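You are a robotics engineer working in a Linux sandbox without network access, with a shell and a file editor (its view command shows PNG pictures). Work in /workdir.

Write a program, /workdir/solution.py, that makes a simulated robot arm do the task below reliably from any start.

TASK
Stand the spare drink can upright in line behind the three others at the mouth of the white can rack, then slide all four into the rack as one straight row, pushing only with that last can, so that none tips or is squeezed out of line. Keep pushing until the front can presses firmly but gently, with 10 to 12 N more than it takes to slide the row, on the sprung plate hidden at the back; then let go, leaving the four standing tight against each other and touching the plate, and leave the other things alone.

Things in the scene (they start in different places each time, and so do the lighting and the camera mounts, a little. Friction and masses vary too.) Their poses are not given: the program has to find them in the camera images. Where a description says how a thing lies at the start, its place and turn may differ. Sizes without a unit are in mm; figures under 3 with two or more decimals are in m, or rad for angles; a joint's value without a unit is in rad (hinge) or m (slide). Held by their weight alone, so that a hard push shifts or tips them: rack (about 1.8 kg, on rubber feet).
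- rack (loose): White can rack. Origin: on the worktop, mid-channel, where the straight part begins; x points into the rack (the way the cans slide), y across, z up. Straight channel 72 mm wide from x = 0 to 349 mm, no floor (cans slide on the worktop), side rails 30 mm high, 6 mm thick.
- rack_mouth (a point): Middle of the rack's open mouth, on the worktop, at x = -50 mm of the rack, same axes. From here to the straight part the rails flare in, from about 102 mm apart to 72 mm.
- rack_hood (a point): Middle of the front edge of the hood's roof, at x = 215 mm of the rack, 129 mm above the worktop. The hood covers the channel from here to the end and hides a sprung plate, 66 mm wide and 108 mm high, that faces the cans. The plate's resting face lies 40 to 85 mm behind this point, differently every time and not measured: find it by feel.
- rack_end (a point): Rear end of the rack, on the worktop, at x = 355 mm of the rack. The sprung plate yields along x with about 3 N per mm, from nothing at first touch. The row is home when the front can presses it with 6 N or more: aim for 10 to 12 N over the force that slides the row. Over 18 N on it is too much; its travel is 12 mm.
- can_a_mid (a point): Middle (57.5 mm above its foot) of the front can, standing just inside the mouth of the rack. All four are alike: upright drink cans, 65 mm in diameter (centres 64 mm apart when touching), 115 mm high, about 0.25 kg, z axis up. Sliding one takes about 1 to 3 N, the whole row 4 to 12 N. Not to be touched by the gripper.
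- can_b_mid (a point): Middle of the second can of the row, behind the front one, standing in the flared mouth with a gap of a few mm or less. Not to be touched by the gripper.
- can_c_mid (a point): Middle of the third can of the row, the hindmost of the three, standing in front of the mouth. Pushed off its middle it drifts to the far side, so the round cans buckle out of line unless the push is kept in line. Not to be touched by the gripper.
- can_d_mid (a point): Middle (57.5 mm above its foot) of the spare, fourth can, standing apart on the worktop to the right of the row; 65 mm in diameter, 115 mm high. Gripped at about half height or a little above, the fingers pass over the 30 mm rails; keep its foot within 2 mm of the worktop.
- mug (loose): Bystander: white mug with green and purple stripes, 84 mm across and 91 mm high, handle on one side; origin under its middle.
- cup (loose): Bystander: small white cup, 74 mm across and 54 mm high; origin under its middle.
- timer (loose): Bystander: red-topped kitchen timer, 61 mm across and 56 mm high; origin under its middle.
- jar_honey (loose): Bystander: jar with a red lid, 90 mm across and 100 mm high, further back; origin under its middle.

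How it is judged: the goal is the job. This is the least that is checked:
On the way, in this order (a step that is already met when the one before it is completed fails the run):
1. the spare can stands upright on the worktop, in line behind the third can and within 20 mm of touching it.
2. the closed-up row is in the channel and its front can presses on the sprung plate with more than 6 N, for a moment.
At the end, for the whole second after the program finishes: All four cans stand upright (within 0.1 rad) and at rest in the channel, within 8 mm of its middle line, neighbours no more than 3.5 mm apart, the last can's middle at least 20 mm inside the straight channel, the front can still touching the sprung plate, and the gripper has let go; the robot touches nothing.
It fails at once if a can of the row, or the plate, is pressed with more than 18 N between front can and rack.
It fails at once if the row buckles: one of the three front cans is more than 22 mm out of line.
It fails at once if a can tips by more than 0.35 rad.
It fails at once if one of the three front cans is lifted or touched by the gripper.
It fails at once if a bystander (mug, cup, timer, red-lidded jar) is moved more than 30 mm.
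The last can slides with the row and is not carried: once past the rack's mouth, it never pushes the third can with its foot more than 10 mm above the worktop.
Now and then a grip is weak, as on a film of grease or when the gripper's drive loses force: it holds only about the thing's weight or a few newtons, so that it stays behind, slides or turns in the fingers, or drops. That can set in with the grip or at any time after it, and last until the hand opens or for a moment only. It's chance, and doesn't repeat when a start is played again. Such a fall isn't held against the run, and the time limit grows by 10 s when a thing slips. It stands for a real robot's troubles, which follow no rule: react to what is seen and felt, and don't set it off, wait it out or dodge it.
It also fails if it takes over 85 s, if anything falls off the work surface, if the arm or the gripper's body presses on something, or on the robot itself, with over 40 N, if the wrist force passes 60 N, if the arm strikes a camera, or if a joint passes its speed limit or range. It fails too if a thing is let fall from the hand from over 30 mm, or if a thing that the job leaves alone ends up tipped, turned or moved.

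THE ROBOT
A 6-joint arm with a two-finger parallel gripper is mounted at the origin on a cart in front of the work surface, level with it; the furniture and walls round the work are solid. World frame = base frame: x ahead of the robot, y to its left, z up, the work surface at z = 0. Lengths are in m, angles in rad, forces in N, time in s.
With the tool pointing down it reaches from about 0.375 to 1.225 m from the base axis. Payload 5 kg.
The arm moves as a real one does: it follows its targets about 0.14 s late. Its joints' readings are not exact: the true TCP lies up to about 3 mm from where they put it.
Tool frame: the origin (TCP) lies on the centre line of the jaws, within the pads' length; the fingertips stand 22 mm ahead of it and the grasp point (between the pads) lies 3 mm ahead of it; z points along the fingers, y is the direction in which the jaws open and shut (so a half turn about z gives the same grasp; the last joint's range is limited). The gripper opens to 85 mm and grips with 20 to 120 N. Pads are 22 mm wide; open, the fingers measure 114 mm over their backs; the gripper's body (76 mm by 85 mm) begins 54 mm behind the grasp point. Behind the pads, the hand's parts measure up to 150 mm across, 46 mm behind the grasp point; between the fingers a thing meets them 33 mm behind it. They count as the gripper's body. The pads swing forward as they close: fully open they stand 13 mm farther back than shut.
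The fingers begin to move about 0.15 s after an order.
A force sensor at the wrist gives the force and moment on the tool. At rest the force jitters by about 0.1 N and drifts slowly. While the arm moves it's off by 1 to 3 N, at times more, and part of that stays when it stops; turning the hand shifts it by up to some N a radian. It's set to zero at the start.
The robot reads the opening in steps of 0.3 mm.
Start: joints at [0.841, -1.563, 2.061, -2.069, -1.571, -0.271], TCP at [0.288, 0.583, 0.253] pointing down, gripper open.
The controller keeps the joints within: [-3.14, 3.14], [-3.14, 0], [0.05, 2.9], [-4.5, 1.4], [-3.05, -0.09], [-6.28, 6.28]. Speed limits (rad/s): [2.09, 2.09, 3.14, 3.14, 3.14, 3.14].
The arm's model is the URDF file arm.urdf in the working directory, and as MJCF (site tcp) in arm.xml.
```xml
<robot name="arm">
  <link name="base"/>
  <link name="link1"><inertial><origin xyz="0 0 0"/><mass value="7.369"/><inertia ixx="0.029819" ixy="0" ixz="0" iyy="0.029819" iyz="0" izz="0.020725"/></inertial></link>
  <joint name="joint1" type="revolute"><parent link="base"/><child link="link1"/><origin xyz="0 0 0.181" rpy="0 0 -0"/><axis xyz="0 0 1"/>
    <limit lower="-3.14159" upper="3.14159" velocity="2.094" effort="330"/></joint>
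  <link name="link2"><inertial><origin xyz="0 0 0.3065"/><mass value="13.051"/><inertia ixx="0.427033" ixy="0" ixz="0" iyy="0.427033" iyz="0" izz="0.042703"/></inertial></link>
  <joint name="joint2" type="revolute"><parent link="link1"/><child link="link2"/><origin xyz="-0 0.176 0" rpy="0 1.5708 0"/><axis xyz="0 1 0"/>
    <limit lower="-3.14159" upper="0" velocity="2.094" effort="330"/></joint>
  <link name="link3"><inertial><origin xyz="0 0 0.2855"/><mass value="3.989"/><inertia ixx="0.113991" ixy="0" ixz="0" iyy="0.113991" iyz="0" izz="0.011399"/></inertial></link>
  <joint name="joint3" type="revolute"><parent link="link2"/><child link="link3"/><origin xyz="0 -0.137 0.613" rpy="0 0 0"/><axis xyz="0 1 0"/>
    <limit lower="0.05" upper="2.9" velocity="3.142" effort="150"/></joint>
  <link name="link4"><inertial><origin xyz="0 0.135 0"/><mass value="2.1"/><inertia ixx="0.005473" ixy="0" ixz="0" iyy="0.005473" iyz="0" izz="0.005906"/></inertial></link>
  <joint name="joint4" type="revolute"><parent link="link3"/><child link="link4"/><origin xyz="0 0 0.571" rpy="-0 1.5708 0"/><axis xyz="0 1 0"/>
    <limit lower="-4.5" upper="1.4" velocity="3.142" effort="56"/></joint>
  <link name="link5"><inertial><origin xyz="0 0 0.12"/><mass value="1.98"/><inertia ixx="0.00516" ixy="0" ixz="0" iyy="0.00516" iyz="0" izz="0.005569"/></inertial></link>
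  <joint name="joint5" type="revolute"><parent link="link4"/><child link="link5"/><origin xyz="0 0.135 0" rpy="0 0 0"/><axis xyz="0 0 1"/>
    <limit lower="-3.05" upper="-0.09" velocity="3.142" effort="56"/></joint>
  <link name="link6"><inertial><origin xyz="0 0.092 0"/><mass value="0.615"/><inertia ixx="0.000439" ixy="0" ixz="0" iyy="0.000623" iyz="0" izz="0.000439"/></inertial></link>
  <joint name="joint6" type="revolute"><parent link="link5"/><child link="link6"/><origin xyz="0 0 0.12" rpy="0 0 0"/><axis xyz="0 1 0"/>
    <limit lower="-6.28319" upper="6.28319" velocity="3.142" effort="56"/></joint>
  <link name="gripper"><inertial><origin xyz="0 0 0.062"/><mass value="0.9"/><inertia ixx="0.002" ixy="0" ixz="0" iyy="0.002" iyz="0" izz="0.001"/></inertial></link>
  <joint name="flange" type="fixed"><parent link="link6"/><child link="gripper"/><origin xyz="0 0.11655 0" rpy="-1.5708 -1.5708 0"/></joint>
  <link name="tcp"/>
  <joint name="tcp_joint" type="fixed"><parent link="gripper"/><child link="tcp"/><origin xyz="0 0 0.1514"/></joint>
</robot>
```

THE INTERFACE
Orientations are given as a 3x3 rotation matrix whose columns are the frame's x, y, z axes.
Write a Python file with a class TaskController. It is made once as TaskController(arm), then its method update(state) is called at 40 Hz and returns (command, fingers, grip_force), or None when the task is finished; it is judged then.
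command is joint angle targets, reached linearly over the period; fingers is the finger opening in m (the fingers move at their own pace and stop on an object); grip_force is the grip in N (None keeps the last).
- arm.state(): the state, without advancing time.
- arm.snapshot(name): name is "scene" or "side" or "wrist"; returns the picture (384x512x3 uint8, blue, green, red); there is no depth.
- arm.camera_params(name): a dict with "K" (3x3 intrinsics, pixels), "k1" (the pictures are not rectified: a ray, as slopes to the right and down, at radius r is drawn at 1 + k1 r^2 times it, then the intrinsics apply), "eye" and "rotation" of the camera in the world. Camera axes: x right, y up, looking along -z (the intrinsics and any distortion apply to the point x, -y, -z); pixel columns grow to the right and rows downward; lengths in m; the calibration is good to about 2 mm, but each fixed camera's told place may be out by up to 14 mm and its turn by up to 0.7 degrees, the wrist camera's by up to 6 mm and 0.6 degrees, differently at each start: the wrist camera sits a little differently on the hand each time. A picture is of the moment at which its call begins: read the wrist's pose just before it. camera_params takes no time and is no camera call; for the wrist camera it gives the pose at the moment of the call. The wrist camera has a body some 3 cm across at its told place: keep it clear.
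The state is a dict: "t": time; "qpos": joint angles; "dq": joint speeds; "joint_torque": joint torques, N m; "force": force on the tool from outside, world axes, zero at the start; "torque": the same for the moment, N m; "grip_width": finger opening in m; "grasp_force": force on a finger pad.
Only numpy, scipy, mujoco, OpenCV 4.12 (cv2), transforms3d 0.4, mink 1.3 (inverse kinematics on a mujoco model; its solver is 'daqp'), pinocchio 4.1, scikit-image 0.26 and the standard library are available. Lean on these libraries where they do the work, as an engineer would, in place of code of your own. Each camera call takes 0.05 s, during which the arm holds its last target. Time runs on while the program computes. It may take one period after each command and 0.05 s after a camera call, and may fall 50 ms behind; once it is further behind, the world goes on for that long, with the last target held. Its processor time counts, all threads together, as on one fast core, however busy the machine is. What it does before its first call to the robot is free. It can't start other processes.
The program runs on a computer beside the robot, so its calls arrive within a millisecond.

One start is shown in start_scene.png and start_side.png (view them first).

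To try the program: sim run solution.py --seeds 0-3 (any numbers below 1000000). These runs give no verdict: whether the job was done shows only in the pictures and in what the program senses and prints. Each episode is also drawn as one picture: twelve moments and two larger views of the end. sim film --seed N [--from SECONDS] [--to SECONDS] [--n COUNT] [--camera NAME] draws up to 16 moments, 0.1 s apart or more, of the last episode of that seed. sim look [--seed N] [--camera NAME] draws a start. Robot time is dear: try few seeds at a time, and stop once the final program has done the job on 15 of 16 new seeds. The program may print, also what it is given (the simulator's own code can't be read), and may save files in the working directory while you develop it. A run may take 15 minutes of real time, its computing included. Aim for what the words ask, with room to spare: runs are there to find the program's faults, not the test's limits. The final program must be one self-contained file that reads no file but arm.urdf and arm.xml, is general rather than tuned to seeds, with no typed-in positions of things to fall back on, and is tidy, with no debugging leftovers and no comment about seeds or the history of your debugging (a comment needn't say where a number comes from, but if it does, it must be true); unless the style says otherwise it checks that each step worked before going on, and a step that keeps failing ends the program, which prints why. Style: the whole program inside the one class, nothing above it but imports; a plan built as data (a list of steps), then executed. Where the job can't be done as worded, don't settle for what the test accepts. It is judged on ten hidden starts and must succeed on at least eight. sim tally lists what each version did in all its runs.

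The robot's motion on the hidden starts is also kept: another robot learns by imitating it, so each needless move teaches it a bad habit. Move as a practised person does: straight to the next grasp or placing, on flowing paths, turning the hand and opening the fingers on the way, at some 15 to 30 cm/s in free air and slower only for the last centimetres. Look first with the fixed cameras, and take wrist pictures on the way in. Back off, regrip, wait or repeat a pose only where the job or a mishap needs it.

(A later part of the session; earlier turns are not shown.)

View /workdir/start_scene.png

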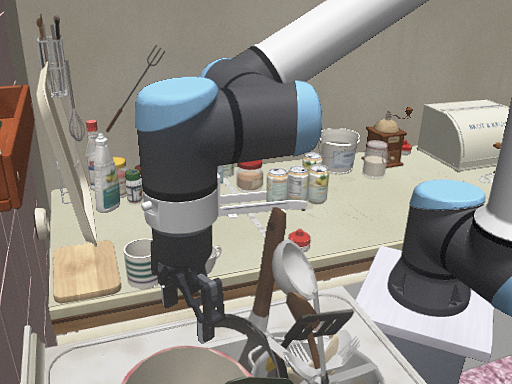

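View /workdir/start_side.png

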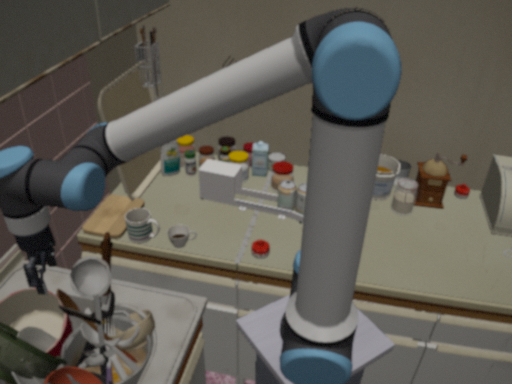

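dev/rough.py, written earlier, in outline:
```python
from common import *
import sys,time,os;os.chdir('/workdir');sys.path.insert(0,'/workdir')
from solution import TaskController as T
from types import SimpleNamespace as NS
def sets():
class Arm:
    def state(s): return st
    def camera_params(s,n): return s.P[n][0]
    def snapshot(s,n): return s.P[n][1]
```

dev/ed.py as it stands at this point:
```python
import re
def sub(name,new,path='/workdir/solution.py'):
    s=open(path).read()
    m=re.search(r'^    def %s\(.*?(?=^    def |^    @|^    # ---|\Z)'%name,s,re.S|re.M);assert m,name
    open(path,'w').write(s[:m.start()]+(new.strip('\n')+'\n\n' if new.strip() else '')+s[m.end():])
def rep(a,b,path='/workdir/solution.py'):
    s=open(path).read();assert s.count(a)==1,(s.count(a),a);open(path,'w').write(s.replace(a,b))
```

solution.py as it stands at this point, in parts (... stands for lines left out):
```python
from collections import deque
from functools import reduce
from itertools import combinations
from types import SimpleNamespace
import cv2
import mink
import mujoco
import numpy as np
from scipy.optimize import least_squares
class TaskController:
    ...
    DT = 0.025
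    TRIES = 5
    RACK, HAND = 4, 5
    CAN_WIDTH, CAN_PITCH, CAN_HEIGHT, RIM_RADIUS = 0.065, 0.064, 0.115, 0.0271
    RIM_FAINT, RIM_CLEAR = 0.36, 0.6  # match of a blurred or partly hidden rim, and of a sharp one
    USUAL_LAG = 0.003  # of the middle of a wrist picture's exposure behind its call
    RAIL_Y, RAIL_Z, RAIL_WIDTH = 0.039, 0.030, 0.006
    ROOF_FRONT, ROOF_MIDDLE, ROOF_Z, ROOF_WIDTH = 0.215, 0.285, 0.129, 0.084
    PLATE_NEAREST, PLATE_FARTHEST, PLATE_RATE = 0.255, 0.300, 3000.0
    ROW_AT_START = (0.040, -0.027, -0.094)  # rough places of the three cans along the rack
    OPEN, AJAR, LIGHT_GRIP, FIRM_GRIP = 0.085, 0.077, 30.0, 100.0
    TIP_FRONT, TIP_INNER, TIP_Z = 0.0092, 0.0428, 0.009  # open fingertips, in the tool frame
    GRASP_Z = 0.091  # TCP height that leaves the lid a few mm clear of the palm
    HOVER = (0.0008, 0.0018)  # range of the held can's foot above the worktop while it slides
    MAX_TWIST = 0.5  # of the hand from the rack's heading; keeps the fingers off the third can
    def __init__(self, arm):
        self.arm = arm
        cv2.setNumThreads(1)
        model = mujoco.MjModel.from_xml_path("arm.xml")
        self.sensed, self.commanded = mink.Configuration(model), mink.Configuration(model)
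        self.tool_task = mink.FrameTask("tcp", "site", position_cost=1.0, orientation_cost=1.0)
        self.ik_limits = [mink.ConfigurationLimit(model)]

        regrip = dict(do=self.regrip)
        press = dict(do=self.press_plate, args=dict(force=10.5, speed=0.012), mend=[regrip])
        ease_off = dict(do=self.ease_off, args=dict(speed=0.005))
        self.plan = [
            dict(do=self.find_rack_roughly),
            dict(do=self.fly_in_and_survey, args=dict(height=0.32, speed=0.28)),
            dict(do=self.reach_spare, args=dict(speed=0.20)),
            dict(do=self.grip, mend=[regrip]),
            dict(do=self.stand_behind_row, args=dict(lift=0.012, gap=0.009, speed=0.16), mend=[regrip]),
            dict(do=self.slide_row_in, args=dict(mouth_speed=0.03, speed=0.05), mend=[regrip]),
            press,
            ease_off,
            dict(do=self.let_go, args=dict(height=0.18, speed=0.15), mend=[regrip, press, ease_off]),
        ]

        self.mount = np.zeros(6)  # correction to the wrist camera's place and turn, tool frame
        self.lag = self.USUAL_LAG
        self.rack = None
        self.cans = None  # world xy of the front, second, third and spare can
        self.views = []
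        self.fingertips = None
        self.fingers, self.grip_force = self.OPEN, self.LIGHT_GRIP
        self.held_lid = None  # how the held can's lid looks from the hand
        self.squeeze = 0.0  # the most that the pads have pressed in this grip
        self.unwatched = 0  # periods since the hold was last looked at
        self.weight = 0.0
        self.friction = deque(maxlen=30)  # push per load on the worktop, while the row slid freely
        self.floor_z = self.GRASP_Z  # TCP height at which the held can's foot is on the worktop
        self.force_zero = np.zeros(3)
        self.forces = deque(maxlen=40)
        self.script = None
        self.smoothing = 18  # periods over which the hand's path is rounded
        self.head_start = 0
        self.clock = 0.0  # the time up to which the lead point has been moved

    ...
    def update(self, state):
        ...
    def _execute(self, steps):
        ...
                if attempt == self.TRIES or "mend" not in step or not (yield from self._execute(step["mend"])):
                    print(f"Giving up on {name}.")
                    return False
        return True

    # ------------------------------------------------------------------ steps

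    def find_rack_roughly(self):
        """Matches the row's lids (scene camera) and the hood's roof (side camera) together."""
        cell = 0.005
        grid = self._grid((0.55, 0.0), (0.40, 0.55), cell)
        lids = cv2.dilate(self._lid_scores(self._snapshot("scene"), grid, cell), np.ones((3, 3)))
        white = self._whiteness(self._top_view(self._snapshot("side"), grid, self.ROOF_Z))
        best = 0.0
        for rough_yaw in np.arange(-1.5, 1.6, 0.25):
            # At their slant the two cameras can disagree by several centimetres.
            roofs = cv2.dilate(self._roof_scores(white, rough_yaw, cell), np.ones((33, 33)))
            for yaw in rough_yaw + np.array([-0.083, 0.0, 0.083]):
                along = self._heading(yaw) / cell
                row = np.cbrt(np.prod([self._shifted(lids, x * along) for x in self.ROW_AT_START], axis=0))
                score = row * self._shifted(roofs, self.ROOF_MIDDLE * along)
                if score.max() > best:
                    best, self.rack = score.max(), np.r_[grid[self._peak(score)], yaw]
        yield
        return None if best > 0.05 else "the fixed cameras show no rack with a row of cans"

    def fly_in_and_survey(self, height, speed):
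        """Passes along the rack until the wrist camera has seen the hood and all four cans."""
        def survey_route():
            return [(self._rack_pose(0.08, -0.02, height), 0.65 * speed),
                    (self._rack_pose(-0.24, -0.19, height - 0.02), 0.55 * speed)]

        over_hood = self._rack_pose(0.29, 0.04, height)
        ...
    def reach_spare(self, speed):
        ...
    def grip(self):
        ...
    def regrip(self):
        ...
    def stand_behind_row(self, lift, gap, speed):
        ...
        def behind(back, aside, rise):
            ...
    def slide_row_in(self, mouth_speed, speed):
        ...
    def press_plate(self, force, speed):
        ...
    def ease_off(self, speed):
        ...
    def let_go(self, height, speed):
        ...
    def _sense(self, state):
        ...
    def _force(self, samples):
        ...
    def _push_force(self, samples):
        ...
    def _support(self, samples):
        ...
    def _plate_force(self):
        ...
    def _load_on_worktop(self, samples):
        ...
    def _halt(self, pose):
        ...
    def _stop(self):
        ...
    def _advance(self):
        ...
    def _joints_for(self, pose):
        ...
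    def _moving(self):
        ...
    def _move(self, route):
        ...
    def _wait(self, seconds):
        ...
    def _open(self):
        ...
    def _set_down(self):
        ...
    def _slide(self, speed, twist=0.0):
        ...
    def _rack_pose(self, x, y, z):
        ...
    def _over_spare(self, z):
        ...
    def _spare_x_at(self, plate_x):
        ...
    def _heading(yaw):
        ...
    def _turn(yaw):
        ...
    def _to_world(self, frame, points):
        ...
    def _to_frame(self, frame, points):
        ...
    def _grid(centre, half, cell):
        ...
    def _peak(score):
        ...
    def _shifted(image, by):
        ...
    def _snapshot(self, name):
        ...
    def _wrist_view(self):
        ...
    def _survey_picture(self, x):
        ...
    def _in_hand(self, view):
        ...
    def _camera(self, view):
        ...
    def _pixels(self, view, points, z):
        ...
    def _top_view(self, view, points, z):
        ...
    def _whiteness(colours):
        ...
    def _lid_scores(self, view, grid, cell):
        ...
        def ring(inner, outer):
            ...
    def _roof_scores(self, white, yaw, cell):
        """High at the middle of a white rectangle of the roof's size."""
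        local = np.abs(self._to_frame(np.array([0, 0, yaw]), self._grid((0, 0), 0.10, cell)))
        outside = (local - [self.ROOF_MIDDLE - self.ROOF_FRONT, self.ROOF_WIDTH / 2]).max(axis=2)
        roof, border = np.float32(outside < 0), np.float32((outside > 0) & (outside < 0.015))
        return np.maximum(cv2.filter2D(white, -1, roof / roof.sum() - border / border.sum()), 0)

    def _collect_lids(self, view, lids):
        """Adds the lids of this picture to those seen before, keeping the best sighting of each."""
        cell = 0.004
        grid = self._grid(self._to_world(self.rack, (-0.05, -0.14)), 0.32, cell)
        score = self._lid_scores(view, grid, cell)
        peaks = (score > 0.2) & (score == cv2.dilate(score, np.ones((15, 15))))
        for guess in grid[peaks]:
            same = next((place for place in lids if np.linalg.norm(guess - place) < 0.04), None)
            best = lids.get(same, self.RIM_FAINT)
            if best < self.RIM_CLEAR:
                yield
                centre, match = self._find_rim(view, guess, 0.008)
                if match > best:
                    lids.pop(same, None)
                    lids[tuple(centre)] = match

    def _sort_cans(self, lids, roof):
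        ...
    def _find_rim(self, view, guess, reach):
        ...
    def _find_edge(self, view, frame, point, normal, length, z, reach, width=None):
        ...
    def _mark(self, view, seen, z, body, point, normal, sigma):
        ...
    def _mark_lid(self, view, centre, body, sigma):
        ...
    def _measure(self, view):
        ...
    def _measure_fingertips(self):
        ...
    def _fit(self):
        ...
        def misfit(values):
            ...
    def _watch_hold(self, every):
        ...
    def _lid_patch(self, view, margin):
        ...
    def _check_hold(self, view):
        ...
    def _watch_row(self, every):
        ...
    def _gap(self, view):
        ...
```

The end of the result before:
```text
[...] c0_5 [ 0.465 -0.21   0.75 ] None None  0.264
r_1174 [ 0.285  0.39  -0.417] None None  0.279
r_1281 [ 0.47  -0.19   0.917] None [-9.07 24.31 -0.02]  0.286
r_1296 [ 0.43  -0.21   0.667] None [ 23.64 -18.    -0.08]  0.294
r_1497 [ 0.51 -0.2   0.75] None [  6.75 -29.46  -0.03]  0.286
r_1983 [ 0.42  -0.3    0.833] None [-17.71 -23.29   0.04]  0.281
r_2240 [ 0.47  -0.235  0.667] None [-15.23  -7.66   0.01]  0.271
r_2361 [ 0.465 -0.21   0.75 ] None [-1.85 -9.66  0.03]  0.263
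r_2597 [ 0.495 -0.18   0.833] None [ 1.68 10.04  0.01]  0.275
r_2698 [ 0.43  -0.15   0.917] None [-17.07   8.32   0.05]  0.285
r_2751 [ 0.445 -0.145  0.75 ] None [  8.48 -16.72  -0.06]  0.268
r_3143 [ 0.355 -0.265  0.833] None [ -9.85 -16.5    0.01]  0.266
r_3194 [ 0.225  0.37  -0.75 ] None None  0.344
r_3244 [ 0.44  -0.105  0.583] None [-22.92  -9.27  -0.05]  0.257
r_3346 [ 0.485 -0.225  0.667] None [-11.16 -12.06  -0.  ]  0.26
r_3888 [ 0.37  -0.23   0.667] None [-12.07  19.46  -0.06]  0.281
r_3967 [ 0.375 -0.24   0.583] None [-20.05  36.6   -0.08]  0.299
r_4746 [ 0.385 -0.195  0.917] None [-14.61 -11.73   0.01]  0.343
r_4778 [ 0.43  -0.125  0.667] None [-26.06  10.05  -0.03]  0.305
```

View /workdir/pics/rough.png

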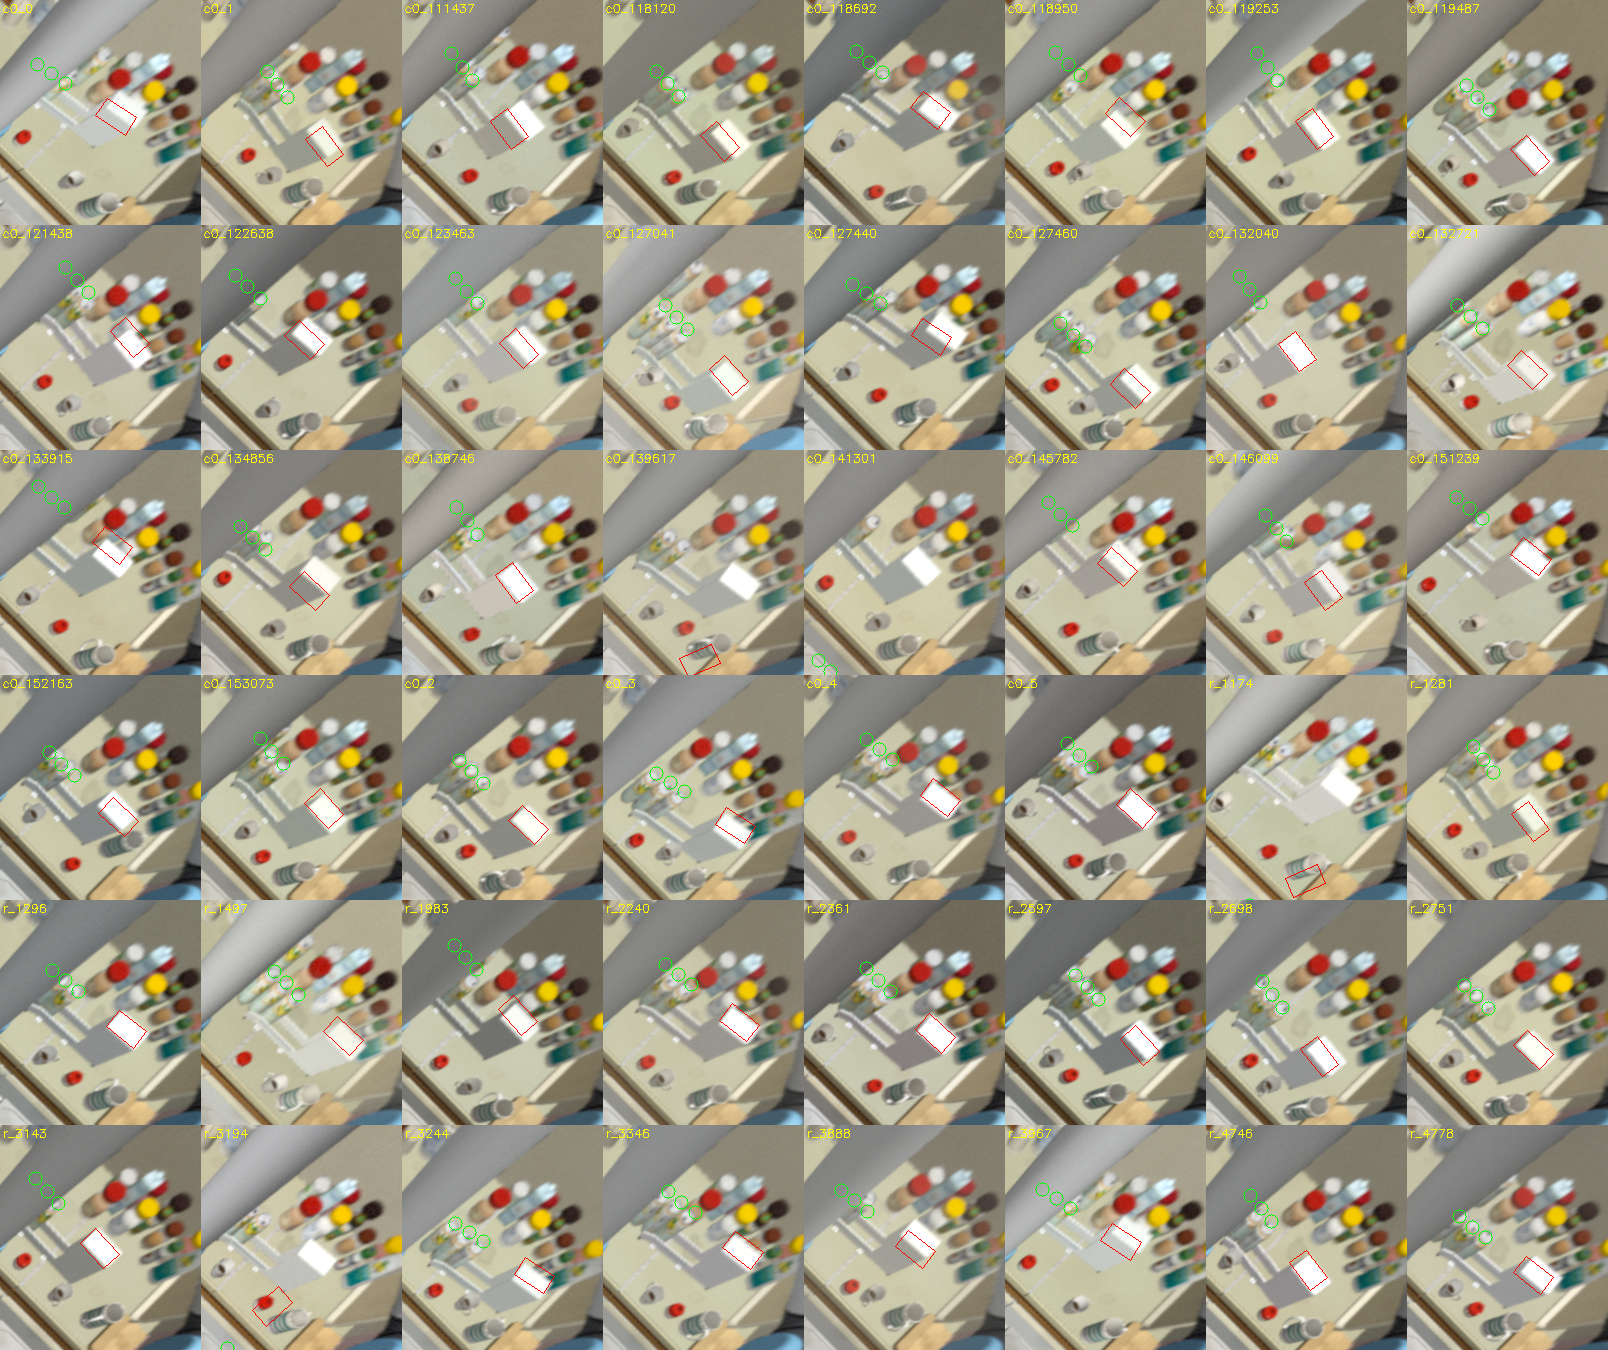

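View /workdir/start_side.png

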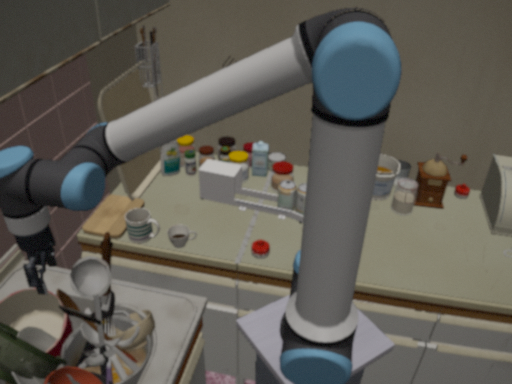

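```bash
cd /workdir/dev && cat > r2.py <<'E'
from rough import *
for name,P,true in sets():
    c=ctl(P);cell=.005
    grid=c._grid((.6,-.05),(.35,.45),cell);side=c._snapshot('side')
    col=c._top_view(side,grid,c.ROOF_Z)
    white=c._whiteness(col)
    low=c._top_view(side,grid,c.RAIL_Z)[...,0]
    ridge=np.clip(low-cv2.GaussianBlur(low,(0,0),2),-.08,.08)
    Y=np.arange(-1.5,1.55,.05);R=[];L=[]
    for yaw in Y:
        R.append(c._roof_scores(white,yaw,cell))
        loc=c._to_frame(np.array([0,0,yaw]),c._grid((0,0),.26,cell))
        k=np.float32(np.exp(-.5*((np.abs(loc[...,1])-c.RAIL_Y)/.003)**2)*(np.abs(loc[...,0]+.165)<.085))
        L.append(np.maximum(cv2.dilate(cv2.filter2D(ridge,-1,k/k.sum()),np.ones((3,3))),0))
    R=np.array(R);L=np.array(L);s=name
    for S in (R,R*L,R*R*L,R*R*L*cv2.blur(white,(11,11))**2):
        i=c._peak(S);p=grid[i[1:]];far=np.linalg.norm(grid-p,axis=2)>.08
        s+=f' | {p[0]:.2f} {p[1]:5.2f} {Y[i[0]]:5.2f} r{S[:,far].max()/S.max():.2f}'
    print(s,f'R{R[i]:.2f} L{L[i]:.3f}',None if true is None else np.r_[c._to_world(true,(.285,0)),true[2]].round(2))
E
python r2.py
```

```text
c0_0 | 0.65 -0.12  0.50 r0.74 | 0.65 -0.11  0.65 r0.34 | 0.65 -0.12  0.60 r0.14 | 0.65 -0.12  0.60 r0.09 R0.41 L0.050 None
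c0_1 | 0.63  0.00  0.95 r0.82 | 0.63  0.00  0.95 r0.48 | 0.63  0.00  0.95 r0.21 | 0.63  0.00  0.95 r0.10 R0.37 L0.052 None
c0_111437 | 0.63 -0.06  0.85 r0.81 | 0.63 -0.06  0.90 r0.36 | 0.63 -0.06  0.85 r0.17 | 0.63 -0.06  0.85 r0.05 R0.48 L0.062 None
c0_118120 | 0.65  0.01  0.85 r0.95 | 0.65  0.01  0.85 r0.38 | 0.65  0.01  0.85 r0.20 | 0.65  0.01  0.85 r0.08 R0.35 L0.062 None
c0_118692 | 0.69 -0.10  0.80 r0.56 | 0.69 -0.09  0.65 r0.33 | 0.69 -0.09  0.65 r0.11 | 0.69 -0.09  0.65 r0.03 R0.49 L0.064 None
c0_118950 | 0.60 -0.03  0.80 r0.92 | 0.61 -0.03  0.80 r0.46 | 0.61 -0.03  0.80 r0.21 | 0.61 -0.03  0.80 r0.10 R0.36 L0.055 None
c0_119253 | 0.60 -0.03  0.95 r0.71 | 0.60 -0.03  0.95 r0.36 | 0.60 -0.03  0.95 r0.12 | 0.60 -0.03  0.95 r0.04 R0.43 L0.058 None
c0_119487 | 0.65  0.08  0.80 r0.72 | 0.65  0.08  0.80 r0.37 | 0.65  0.08  0.80 r0.17 | 0.65  0.08  0.80 r0.08 R0.47 L0.065 None
c0_121438 | 0.68 -0.05  0.85 r0.65 | 0.68 -0.05  0.90 r0.43 | 0.68 -0.05  0.90 r0.18 | 0.67 -0.05  0.90 r0.05 R0.49 L0.061 None
c0_122638 | 0.58 -0.10  0.70 r0.61 | 0.58 -0.10  0.70 r0.22 | 0.58 -0.10  0.70 r0.08 | 0.58 -0.10  0.70 r0.03 R0.55 L0.067 None
c0_123463 | 0.64 -0.06  0.85 r0.87 | 0.64 -0.06  0.85 r0.31 | 0.64 -0.06  0.85 r0.16 | 0.64 -0.06  0.85 r0.07 R0.38 L0.052 None
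c0_127041 | 0.63 -0.15 -0.55 r0.92 | 0.65  0.08  0.85 r0.42 | 0.65  0.08  0.85 r0.46 | 0.65  0.08  0.85 r0.29 R0.35 L0.053 None
c0_127440 | 0.72 -0.12  0.80 r0.58 | 0.71 -0.12  0.60 r0.31 | 0.71 -0.12  0.60 r0.14 | 0.71 -0.12  0.60 r0.05 R0.49 L0.059 None
c0_127460 | 0.68  0.09  0.85 r0.80 | 0.69  0.09  0.80 r0.36 | 0.68  0.09  0.80 r0.16 | 0.68  0.09  0.80 r0.05 R0.40 L0.060 None
c0_132040 | 0.50 -0.04  0.95 r0.70 | 0.50 -0.04  0.90 r0.26 | 0.50 -0.04  0.90 r0.13 | 0.50 -0.04  0.90 r0.04 R0.46 L0.061 None
c0_132721 | 0.64 -0.14 -0.50 r0.79 | 0.65  0.04  0.80 r0.44 | 0.65  0.04  0.80 r0.56 | 0.65  0.04  0.80 r0.52 R0.32 L0.054 None
c0_133915 | 0.59 -0.11  0.70 r0.51 | 0.60 -0.11  0.70 r0.22 | 0.59 -0.11  0.70 r0.08 | 0.59 -0.11  0.70 r0.02 R0.60 L0.060 None
c0_134856 | 0.62 -0.05  0.70 r0.87 | 0.62 -0.05  0.70 r0.38 | 0.62 -0.05  0.70 r0.18 | 0.62 -0.05  0.70 r0.06 R0.38 L0.064 None
c0_138746 | 0.69 -0.31  1.15 r0.96 | 0.61 -0.01  0.90 r0.57 | 0.61 -0.01  0.90 r0.45 | 0.61 -0.01  0.90 r0.09 R0.32 L0.063 None
c0_139617 | 0.69 -0.02  0.60 r0.85 | 0.69 -0.02  0.65 r0.41 | 0.69 -0.02  0.65 r0.15 | 0.69 -0.02  0.65 r0.07 R0.43 L0.054 None
c0_141301 | 0.61 -0.08  0.85 r0.71 | 0.61 -0.08  0.85 r0.29 | 0.61 -0.08  0.85 r0.18 | 0.61 -0.08  0.85 r0.07 R0.47 L0.058 None
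c0_145782 | 0.62 -0.14 -0.25 r0.93 | 0.61 -0.10  0.80 r0.43 | 0.61 -0.11  0.80 r0.21 | 0.61 -0.11  0.80 r0.08 R0.37 L0.054 None
c0_146099 | 0.64 -0.03  0.95 r0.95 | 0.64 -0.03  0.90 r0.60 | 0.64 -0.03  0.90 r0.31 | 0.64 -0.03  0.90 r0.13 R0.36 L0.049 None
c0_151239 | 0.63 -0.13 -0.50 r0.77 | 0.63 -0.10  0.70 r0.37 | 0.63 -0.10  0.70 r0.17 | 0.63 -0.10  0.70 r0.04 R0.46 L0.064 None
c0_152163 | 0.61 -0.00  0.80 r0.66 | 0.61 -0.00  0.80 r0.33 | 0.61 -0.00  0.80 r0.11 | 0.61 -0.00  0.80 r0.03 R0.52 L0.064 None
c0_153073 | 0.64  0.01  0.85 r0.99 | 0.64  0.01  0.85 r0.42 | 0.64  0.01  0.85 r0.22 | 0.64  0.01  0.85 r0.09 R0.37 L0.057 None
c0_2 | 0.65  0.05  0.85 r0.85 | 0.66  0.05  0.80 r0.29 | 0.66  0.05  0.80 r0.18 | 0.66  0.05  0.80 r0.07 R0.41 L0.060 None
c0_3 | 0.66  0.08  0.60 r0.64 | 0.66  0.08  0.65 r0.37 | 0.66  0.08  0.65 r0.13 | 0.66  0.08  0.65 r0.05 R0.51 L0.056 None
c0_4 | 0.69 -0.04  0.65 r0.57 | 0.69 -0.04  0.65 r0.33 | 0.69 -0.04  0.65 r0.11 | 0.69 -0.04  0.65 r0.04 R0.59 L0.056 None
c0_5 | 0.68 -0.00  0.70 r0.75 | 0.68 -0.00  0.70 r0.54 | 0.68 -0.00  0.70 r0.31 | 0.68 -0.00  0.70 r0.08 R0.48 L0.066 None
r_1174 | 0.69 -0.09  0.60 r0.98 | 0.69 -0.09  0.70 r0.42 | 0.69 -0.09  0.70 r0.19 | 0.69 -0.09  0.70 r0.09 R0.38 L0.052 None
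r_1281 | 0.63  0.00  0.95 r0.82 | 0.63  0.00  0.95 r0.48 | 0.63  0.00  0.95 r0.21 | 0.63  0.00  0.95 r0.10 R0.37 L0.052 [0.65 0.01 0.93]
r_1296 | 0.65 -0.03  0.70 r0.65 | 0.65 -0.03  0.70 r0.30 | 0.65 -0.03  0.70 r0.12 | 0.65 -0.03  0.70 r0.03 R0.50 L0.064 [ 0.63 -0.02  0.75]
r_1497 | 0.64 -0.14 -0.55 r0.83 | 0.73  0.02  0.80 r0.50 | 0.73  0.02  0.80 r0.37 | 0.73  0.02  0.80 r0.28 R0.36 L0.046 [0.71 0.02 0.78]
r_1983 | 0.62 -0.05  0.75 r0.73 | 0.62 -0.05  0.80 r0.47 | 0.62 -0.05  0.80 r0.19 | 0.62 -0.05  0.80 r0.07 R0.49 L0.061 [ 0.63 -0.07  0.79]
r_2240 | 0.69 -0.04  0.65 r0.57 | 0.69 -0.04  0.65 r0.33 | 0.69 -0.04  0.65 r0.11 | 0.69 -0.04  0.65 r0.04 R0.59 L0.056 [ 0.71 -0.05  0.65]
r_2361 | 0.68 -0.00  0.70 r0.75 | 0.68 -0.00  0.70 r0.54 | 0.68 -0.00  0.70 r0.31 | 0.68 -0.00  0.70 r0.08 R0.48 L0.066 [ 0.68 -0.01  0.72]
r_2597 | 0.69  0.01  0.80 r0.61 | 0.69  0.01  0.80 r0.25 | 0.69  0.01  0.80 r0.09 | 0.69  0.01  0.80 r0.03 R0.56 L0.067 [0.69 0.02 0.82]
r_2698 | 0.62  0.08  0.85 r0.70 | 0.62  0.08  0.85 r0.39 | 0.62  0.08  0.85 r0.16 | 0.62  0.08  0.85 r0.04 R0.49 L0.066 [0.62 0.07 0.87]
r_2751 | 0.65  0.05  0.85 r0.85 | 0.66  0.05  0.80 r0.29 | 0.66  0.05  0.80 r0.18 | 0.66  0.05  0.80 r0.07 R0.41 L0.060 [0.65 0.07 0.81]
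r_3143 | 0.55 -0.05  0.80 r0.68 | 0.55 -0.05  0.80 r0.32 | 0.55 -0.05  0.80 r0.12 | 0.55 -0.05  0.80 r0.05 R0.48 L0.061 [ 0.56 -0.04  0.82]
r_3194 | 0.95  0.01 -0.05 r0.92 | 0.61 -0.01  0.70 r0.60 | 0.61 -0.01  0.70 r0.45 | 0.61 -0.01  0.70 r0.21 R0.43 L0.050 None
r_3244 | 0.66  0.08  0.60 r0.64 | 0.66  0.08  0.65 r0.37 | 0.66  0.08  0.65 r0.13 | 0.66  0.08  0.65 r0.05 R0.51 L0.056 [0.7  0.06 0.63]
r_3346 | 0.70 -0.03  0.65 r0.61 | 0.70 -0.03  0.70 r0.42 | 0.70 -0.03  0.70 r0.18 | 0.70 -0.03  0.70 r0.04 R0.53 L0.060 [ 0.72 -0.04  0.67]
r_3888 | 0.61 -0.09  0.75 r0.75 | 0.61 -0.09  0.75 r0.34 | 0.61 -0.09  0.75 r0.16 | 0.61 -0.09  0.75 r0.05 R0.42 L0.060 [ 0.61 -0.07  0.73]
r_3967 | 0.65 -0.12  0.50 r0.74 | 0.65 -0.11  0.65 r0.34 | 0.65 -0.12  0.60 r0.14 | 0.65 -0.12  0.60 r0.09 R0.41 L0.050 [ 0.63 -0.12  0.66]
r_4746 | 0.56  0.05  0.95 r0.56 | 0.56  0.05  0.90 r0.25 | 0.56  0.05  0.90 r0.09 | 0.56  0.05  0.90 r0.02 R0.57 L0.069 [0.57 0.04 0.91]
r_4778 | 0.68  0.05  0.70 r0.61 | 0.68  0.05  0.70 r0.27 | 0.68  0.05  0.70 r0.09 | 0.68  0.05  0.70 r0.02 R0.57 L0.067 [0.68 0.04 0.7 ]
```

```bash
cd /workdir/dev && cp ../solution.py sol_prev.py && python - <<'E'
from ed import *
sub('find_rack_roughly','''
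    def find_rack_roughly(self):
        """Matches the hood's roof and the rails in front of it in the side camera's picture."""
        cell = 0.005
        grid = self._grid((0.60, -0.05), (0.35, 0.45), cell)
        view = self._snapshot("side")
        white = self._whiteness(self._top_view(view, grid, self.ROOF_Z))
        brightness = cv2.blur(white, (11, 11)) ** 2
        blue = self._top_view(view, grid, self.RAIL_Z)[..., 0]
        ridges = np.clip(blue - cv2.GaussianBlur(blue, (0, 0), 2), -0.08, 0.08)
        best = 0.0
        for yaw in np.arange(-1.5, 1.55, 0.05):
            rails = self._shifted(self._rail_scores(ridges, yaw, cell), -0.165 * self._heading(yaw) / cell)
            score = brightness * self._roof_scores(white, yaw, cell) * rails
            if score.max() > best:
                origin = grid[self._peak(score)] - self.ROOF_MIDDLE * self._heading(yaw)
                best, self.rack = score.max(), np.r_[origin, yaw]
        self.dbg=best,np.sort(score[::1].ravel())[-1]
        yield
        return None if best > 0.005 else "the side camera does not see the rack"
''')
rep('''    def _collect_lids(''','''    def _rail_scores(self, ridges, yaw, cell):
        """High midway between two bright lines as far apart as the rails."""
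        along, across = cv2.split(np.abs(self._to_frame(np.array([0, 0, yaw]), self._grid((0, 0), 0.10, cell))))
        rails = np.float32(np.exp(-0.5 * ((across - self.RAIL_Y) / 0.003) ** 2) * (along < 0.085))
        return np.maximum(cv2.dilate(cv2.filter2D(ridges, -1, rails / rails.sum()), np.ones((3, 3))), 0)

    def _collect_lids(''')
E
python rough.py
```

View /workdir/pics/rough.png

```text
c0_0 [ 0.4231 -0.2825  0.65  ] None None (np.float32(0.030363671), np.float32(0.0042577414)) 1.186
c0_1 [ 0.4692 -0.2268  0.95  ] None None (np.float32(0.01765206), np.float32(0.0015016482)) 1.155
c0_111437 [ 0.4528 -0.2832  0.9   ] None None (np.float32(0.050452404), np.float32(0.005904088)) 1.153
c0_118120 [ 0.4619 -0.2041  0.85  ] None None (np.float32(0.021349033), np.float32(0.0026275523)) 1.167
c0_118692 [ 0.4581 -0.2675  0.65  ] None None (np.float32(0.045859117), np.float32(0.0027614671)) 1.147
c0_118950 [ 0.4064 -0.2294  0.8   ] None None (np.float32(0.023721704), np.float32(0.001954101)) 1.156
c0_119253 [ 0.4342 -0.2568  0.95  ] None None (np.float32(0.030316334), np.float32(0.0023721245)) 1.136
c0_119487 [ 0.4564 -0.1294  0.8   ] None None (np.float32(0.046566337), np.float32(0.0056602326)) 1.134
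c0_121438 [ 0.4978 -0.2732  0.9   ] None None (np.float32(0.047882527), np.float32(0.0075596184)) 1.136
c0_122638 [ 0.367  -0.2836  0.7   ] None None (np.float32(0.053982984), np.float32(0.008971798)) 1.138
c0_123463 [ 0.4519 -0.2741  0.85  ] None None (np.float32(0.027768942), np.float32(0.0027756284)) 1.139
c0_127041 [ 0.4619 -0.1341  0.85  ] None None (np.float32(0.02271349), np.float32(0.0016586318)) 1.151
c0_127440 [ 0.4798 -0.2809  0.6   ] None None (np.float32(0.04126209), np.float32(0.0060413526)) 1.15
c0_127460 [ 0.4814 -0.1144  0.8   ] None None (np.float32(0.030933741), np.float32(0.002067351)) 1.16
c0_132040 [ 0.3278 -0.2582  0.9   ] None None (np.float32(0.04170873), np.float32(0.0033227876)) 1.151
c0_132721 [ 0.4564 -0.1694  0.8   ] None None (np.float32(0.018503282), np.float32(0.002156865)) 1.147
c0_133915 [ 0.377  -0.2936  0.7   ] None None (np.float32(0.06582183), np.float32(0.0062979534)) 1.179
c0_134856 [ 0.402  -0.2286  0.7   ] None None (np.float32(0.029176557), np.float32(0.0017241946)) 1.179
c0_138746 [ 0.4219 -0.2291  0.85  ] None None (np.float32(0.026462978), np.float32(0.0018875638)) 1.191
c0_139617 [ 0.4631 -0.1925  0.65  ] None None (np.float32(0.03416709), np.float32(0.002198366)) 1.205
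c0_141301 [ 0.4219 -0.2941  0.85  ] None None (np.float32(0.04051045), np.float32(0.0054408023)) 1.212
c0_145782 [ 0.4114 -0.3094  0.8   ] None None (np.float32(0.023229733), np.float32(0.002987376)) 1.221
c0_146099 [ 0.4678 -0.2482  0.9   ] None None (np.float32(0.020130834), np.float32(0.0018054468)) 1.23
c0_151239 [ 0.417  -0.2836  0.7   ] None None (np.float32(0.044053618), np.float32(0.004938874)) 1.212
c0_152163 [ 0.4114 -0.2094  0.8   ] None None (np.float32(0.05249269), np.float32(0.0036117975)) 1.516
c0_153073 [ 0.4569 -0.2041  0.85  ] None None (np.float32(0.024781704), np.float32(0.0033320372)) 1.589
c0_2 [ 0.4614 -0.1494  0.8   ] None None (np.float32(0.03129427), np.float32(0.002850087)) 1.515
c0_3 [ 0.4331 -0.0925  0.65  ] None None (np.float32(0.041392114), np.float32(0.002614067)) 1.229
c0_4 [ 0.4581 -0.2125  0.65  ] None None (np.float32(0.059196137), np.float32(0.006254104)) 1.256
c0_5 [ 0.457  -0.1886  0.7   ] None None (np.float32(0.050418336), np.float32(0.0076925466)) 1.248
r_1174 [ 0.4581 -0.2675  0.65  ] None None (np.float32(0.027070481), np.float32(0.003303908)) 1.369
r_1281 [ 0.4692 -0.2268  0.95  ] None [-17.41  -6.92   0.02] (np.float32(0.01765206), np.float32(0.0015016482)) 1.259
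r_1296 [ 0.437  -0.2086  0.7   ] None [24.72 -9.31 -0.05] (np.float32(0.053945314), np.float32(0.0039232676)) 1.234
r_1497 [ 0.5214 -0.1794  0.8   ] None [8.22 1.27 0.02] (np.float32(0.018328462), np.float32(0.0026155293)) 1.216
r_1983 [ 0.4164 -0.2594  0.8   ] None [-14.42  10.82   0.01] (np.float32(0.03912558), np.float32(0.0054391203)) 1.197
r_2240 [ 0.4581 -0.2125  0.65  ] None [-24.15  11.03  -0.  ] (np.float32(0.059196137), np.float32(0.006254104)) 1.236
r_2361 [ 0.457  -0.1886  0.7   ] None [-0.38  1.07 -0.02] (np.float32(0.050418336), np.float32(0.0076925466)) 1.253
r_2597 [ 0.4964 -0.1894  0.8   ] None [ 9.98 -5.84 -0.02] (np.float32(0.06054267), np.float32(0.00920913)) 1.228
r_2698 [ 0.4369 -0.1391  0.85  ] None [ 4.59  7.09 -0.02] (np.float32(0.054624107), np.float32(0.0045713508)) 1.279
r_2751 [ 0.4614 -0.1494  0.8   ] None [ 14.95 -10.99  -0.01] (np.float32(0.03129427), np.float32(0.002850087)) 1.375
r_3143 [ 0.3514 -0.2594  0.8   ] None [ -6.56 -17.39  -0.02] (np.float32(0.042244457), np.float32(0.0036529794)) 1.229
r_3194 [ 0.387  -0.1986  0.7   ] None None (np.float32(0.032590367), np.float32(0.003078693)) 1.213
r_3244 [ 0.4331 -0.0925  0.65  ] None [-40.84  18.83   0.02] (np.float32(0.041392114), np.float32(0.002614067)) 1.261
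r_3346 [ 0.482  -0.2136  0.7   ] None [-20.08   6.63   0.03] (np.float32(0.047516927), np.float32(0.0055948915)) 1.271
r_3888 [ 0.4015 -0.2843  0.75  ] None [  4.01 -16.85   0.02] (np.float32(0.03571273), np.float32(0.0022810693)) 1.245
r_3967 [ 0.4231 -0.2825  0.65  ] None [17.03  9.69 -0.01] (np.float32(0.030363671), np.float32(0.0042577414)) 1.302
r_4746 [ 0.3828 -0.1682  0.9   ] None [-12.95  12.05  -0.01] (np.float32(0.06440289), np.float32(0.0047001187)) 1.269
r_4778 [ 0.462  -0.1286  0.7   ] None [ 0.02 13.74 -0.  ] (np.float32(0.06722135), np.float32(0.003111077)) 1.229
```

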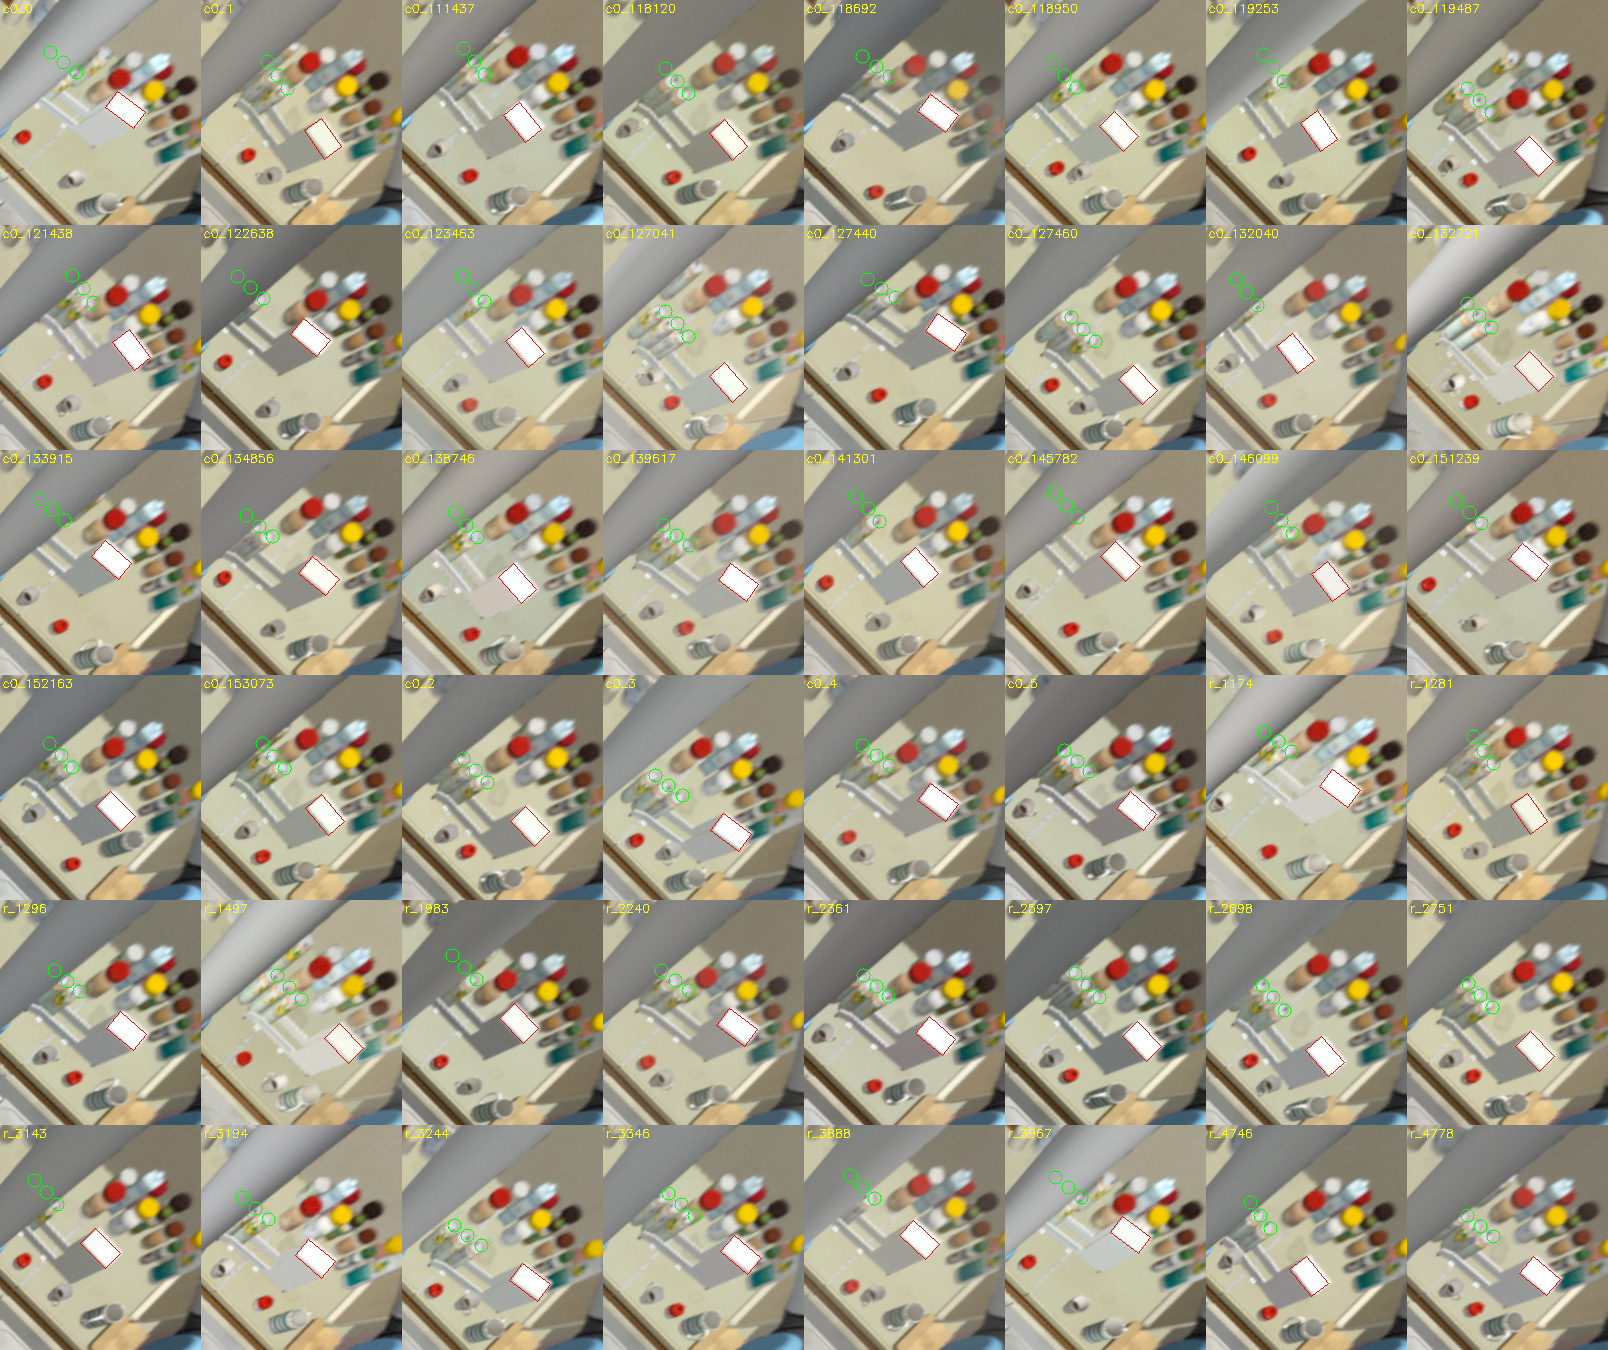

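```bash
cd /workdir/dev && python rough.py > /tmp/fine.txt; python - <<'E'
from ed import *
sub('find_rack_roughly','''
    def find_rack_roughly(self):
        """Matches the hood's roof and the rails in front of it in the side camera's picture."""
        cell = 0.005
        grid = self._grid((0.62, -0.03), (0.27, 0.37), cell)
        view = self._snapshot("side")
        white = self._whiteness(self._top_view(view, grid, self.ROOF_Z))
        brightness = cv2.blur(white, (11, 11)) ** 2
        blue = self._top_view(view, grid, self.RAIL_Z)[..., 0]
        ridges = np.clip(blue - cv2.GaussianBlur(blue, (0, 0), 2), -0.08, 0.08)

        def match(yaw):
            rails = self._shifted(self._rail_scores(ridges, yaw, cell), -0.165 * self._heading(yaw) / cell)
            score = brightness * self._roof_scores(white, yaw, cell) * rails
            return score.max(), yaw, grid[self._peak(score)]

        _, yaw, _ = max(map(match, np.arange(-1.5, 1.6, 0.125)))
        best, yaw, roof = max(map(match, yaw + np.array([-0.08, -0.04, 0.0, 0.04, 0.08])))
        self.rack = np.r_[roof - self.ROOF_MIDDLE * self._heading(yaw), yaw]
        yield
        return None if best > 0.005 else "the side camera does not see the rack"
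''')
E
python rough.py > /tmp/coarse.txt; paste <(cut -c1-40 /tmp/fine.txt) <(cat /tmp/coarse.txt); grep -n "scene" ../solution.py
```

```text
c0_0 [ 0.4231 -0.2825  0.65  ] None None	c0_0 [ 0.4189 -0.2768  0.625 ] None None  0.517
c0_1 [ 0.4692 -0.2268  0.95  ] None None	c0_1 [ 0.4715 -0.2285  0.96  ] None None  0.511
c0_111437 [ 0.4528 -0.2832  0.9   ] None	c0_111437 [ 0.4473 -0.2837  0.875 ] None None  0.47
c0_118120 [ 0.4619 -0.2041  0.85  ] None	c0_118120 [ 0.4587 -0.2013  0.835 ] None None  0.473
c0_118692 [ 0.4581 -0.2675  0.65  ] None	c0_118692 [ 0.4607 -0.2709  0.665 ] None None  0.481
c0_118950 [ 0.4064 -0.2294  0.8   ] None	c0_118950 [ 0.4054 -0.2285  0.795 ] None None  0.49
c0_119253 [ 0.4342 -0.2568  0.95  ] None	c0_119253 [ 0.4354 -0.2576  0.955 ] None None  0.48
c0_119487 [ 0.4564 -0.1294  0.8   ] None	c0_119487 [ 0.4587 -0.1363  0.835 ] None None  0.475
c0_121438 [ 0.4978 -0.2732  0.9   ] None	c0_121438 [ 0.4923 -0.2687  0.875 ] None None  0.47
c0_122638 [ 0.367  -0.2836  0.7   ] None	c0_122638 [ 0.3689 -0.2858  0.71  ] None None  0.476
c0_123463 [ 0.4519 -0.2741  0.85  ] None	c0_123463 [ 0.4487 -0.2713  0.835 ] None None  0.478
c0_127041 [ 0.4619 -0.1341  0.85  ] None	c0_127041 [ 0.4587 -0.1313  0.835 ] None None  0.496
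c0_127440 [ 0.4798 -0.2809  0.6   ] None	c0_127440 [ 0.4839 -0.2818  0.625 ] None None  0.478
c0_127460 [ 0.4814 -0.1144  0.8   ] None	c0_127460 [ 0.4844 -0.1125  0.79  ] None None  0.476
c0_132040 [ 0.3278 -0.2582  0.9   ] None	c0_132040 [ 0.3312 -0.2609  0.915 ] None None  0.494
c0_132721 [ 0.4564 -0.1694  0.8   ] None	c0_132721 [ 0.4544 -0.1675  0.79  ] None None  0.471
c0_133915 [ 0.377  -0.2936  0.7   ] None	c0_133915 [ 0.3739 -0.2958  0.71  ] None None  0.47
c0_134856 [ 0.402  -0.2286  0.7   ] None	c0_134856 [ 0.4039 -0.2308  0.71  ] None None  0.486
c0_138746 [ 0.4219 -0.2291  0.85  ] None	c0_138746 [ 0.4273 -0.2337  0.875 ] None None  0.476
c0_139617 [ 0.4631 -0.1925  0.65  ] None	c0_139617 [ 0.4589 -0.1868  0.625 ] None None  0.48
c0_141301 [ 0.4219 -0.2941  0.85  ] None	c0_141301 [ 0.4187 -0.2913  0.835 ] None None  0.473
c0_145782 [ 0.4114 -0.3094  0.8   ] None	c0_145782 [ 0.4094 -0.3125  0.79  ] None None  0.466
c0_146099 [ 0.4678 -0.2482  0.9   ] None	c0_146099 [ 0.4712 -0.2509  0.915 ] None None  0.477
c0_151239 [ 0.417  -0.2836  0.7   ] None	c0_151239 [ 0.4189 -0.2858  0.71  ] None None  0.478
c0_152163 [ 0.4114 -0.2094  0.8   ] None	c0_152163 [ 0.4104 -0.2085  0.795 ] None None  0.468
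c0_153073 [ 0.4569 -0.2041  0.85  ] None	c0_153073 [ 0.4623 -0.2087  0.875 ] None None  0.475
c0_2 [ 0.4614 -0.1494  0.8   ] None None	c0_2 [ 0.4604 -0.1485  0.795 ] None None  0.498
c0_3 [ 0.4331 -0.0925  0.65  ] None None	c0_3 [ 0.4289 -0.0868  0.625 ] None None  0.474
c0_4 [ 0.4581 -0.2125  0.65  ] None None	c0_4 [ 0.4607 -0.2159  0.665 ] None None  0.496
c0_5 [ 0.457  -0.1886  0.7   ] None None	c0_5 [ 0.4589 -0.1908  0.71  ] None None  0.474
r_1174 [ 0.4581 -0.2675  0.65  ] None No	r_1174 [ 0.4607 -0.2709  0.665 ] None None  0.465
r_1281 [ 0.4692 -0.2268  0.95  ] None [-	r_1281 [ 0.4715 -0.2285  0.96  ] None [-17.41  -6.92   0.03]  0.471
r_1296 [ 0.437  -0.2086  0.7   ] None [2	r_1296 [ 0.4389 -0.2058  0.71  ] None [24.72 -4.31 -0.04]  0.473
r_1497 [ 0.5214 -0.1794  0.8   ] None [8	r_1497 [ 0.5194 -0.1775  0.79  ] None [8.22 1.27 0.01]  0.489
r_1983 [ 0.4164 -0.2594  0.8   ] None [-	r_1983 [ 0.4144 -0.2575  0.79  ] None [-14.42  10.82  -0.  ]  0.482
r_2240 [ 0.4581 -0.2125  0.65  ] None [-	r_2240 [ 0.4607 -0.2159  0.665 ] None [-24.15  11.03   0.01]  0.477
r_2361 [ 0.457  -0.1886  0.7   ] None [-	r_2361 [ 0.4589 -0.1908  0.71  ] None [-0.38  1.07 -0.01]  0.483
r_2597 [ 0.4964 -0.1894  0.8   ] None [ 	r_2597 [ 0.4954 -0.1885  0.795 ] None [ 9.98 -5.84 -0.02]  0.508
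r_2698 [ 0.4369 -0.1391  0.85  ] None [ 	r_2698 [ 0.4423 -0.1387  0.875 ] None [ 4.59 12.09  0.01]  0.493
r_2751 [ 0.4614 -0.1494  0.8   ] None [ 	r_2751 [ 0.4604 -0.1485  0.795 ] None [ 14.95 -10.99  -0.02]  0.48
r_3143 [ 0.3514 -0.2594  0.8   ] None [ 	r_3143 [ 0.3504 -0.2585  0.795 ] None [ -6.56 -17.39  -0.02]  0.488
r_3194 [ 0.387  -0.1986  0.7   ] None No	r_3194 [ 0.3889 -0.2008  0.71  ] None None  0.485
r_3244 [ 0.4331 -0.0925  0.65  ] None [-	r_3244 [ 0.4289 -0.0868  0.625 ] None [-40.84  18.83  -0.01]  0.49
r_3346 [ 0.482  -0.2136  0.7   ] None [-	r_3346 [ 0.4757 -0.2059  0.665 ] None [-20.08   6.63  -0.  ]  0.503
r_3888 [ 0.4015 -0.2843  0.75  ] None [ 	r_3888 [ 0.4015 -0.2843  0.75  ] None [  4.01 -16.85   0.02]  0.486
r_3967 [ 0.4231 -0.2825  0.65  ] None [1	r_3967 [ 0.4189 -0.2768  0.625 ] None [17.03  9.69 -0.04]  0.498
r_4746 [ 0.3828 -0.1682  0.9   ] None [-	r_4746 [ 0.3823 -0.1637  0.875 ] None [-7.95 12.05 -0.03]  0.53
r_4778 [ 0.462  -0.1286  0.7   ] None [ 	r_4778 [ 0.4639 -0.1308  0.71  ] None [ 0.02 13.74  0.01]  0.51
```

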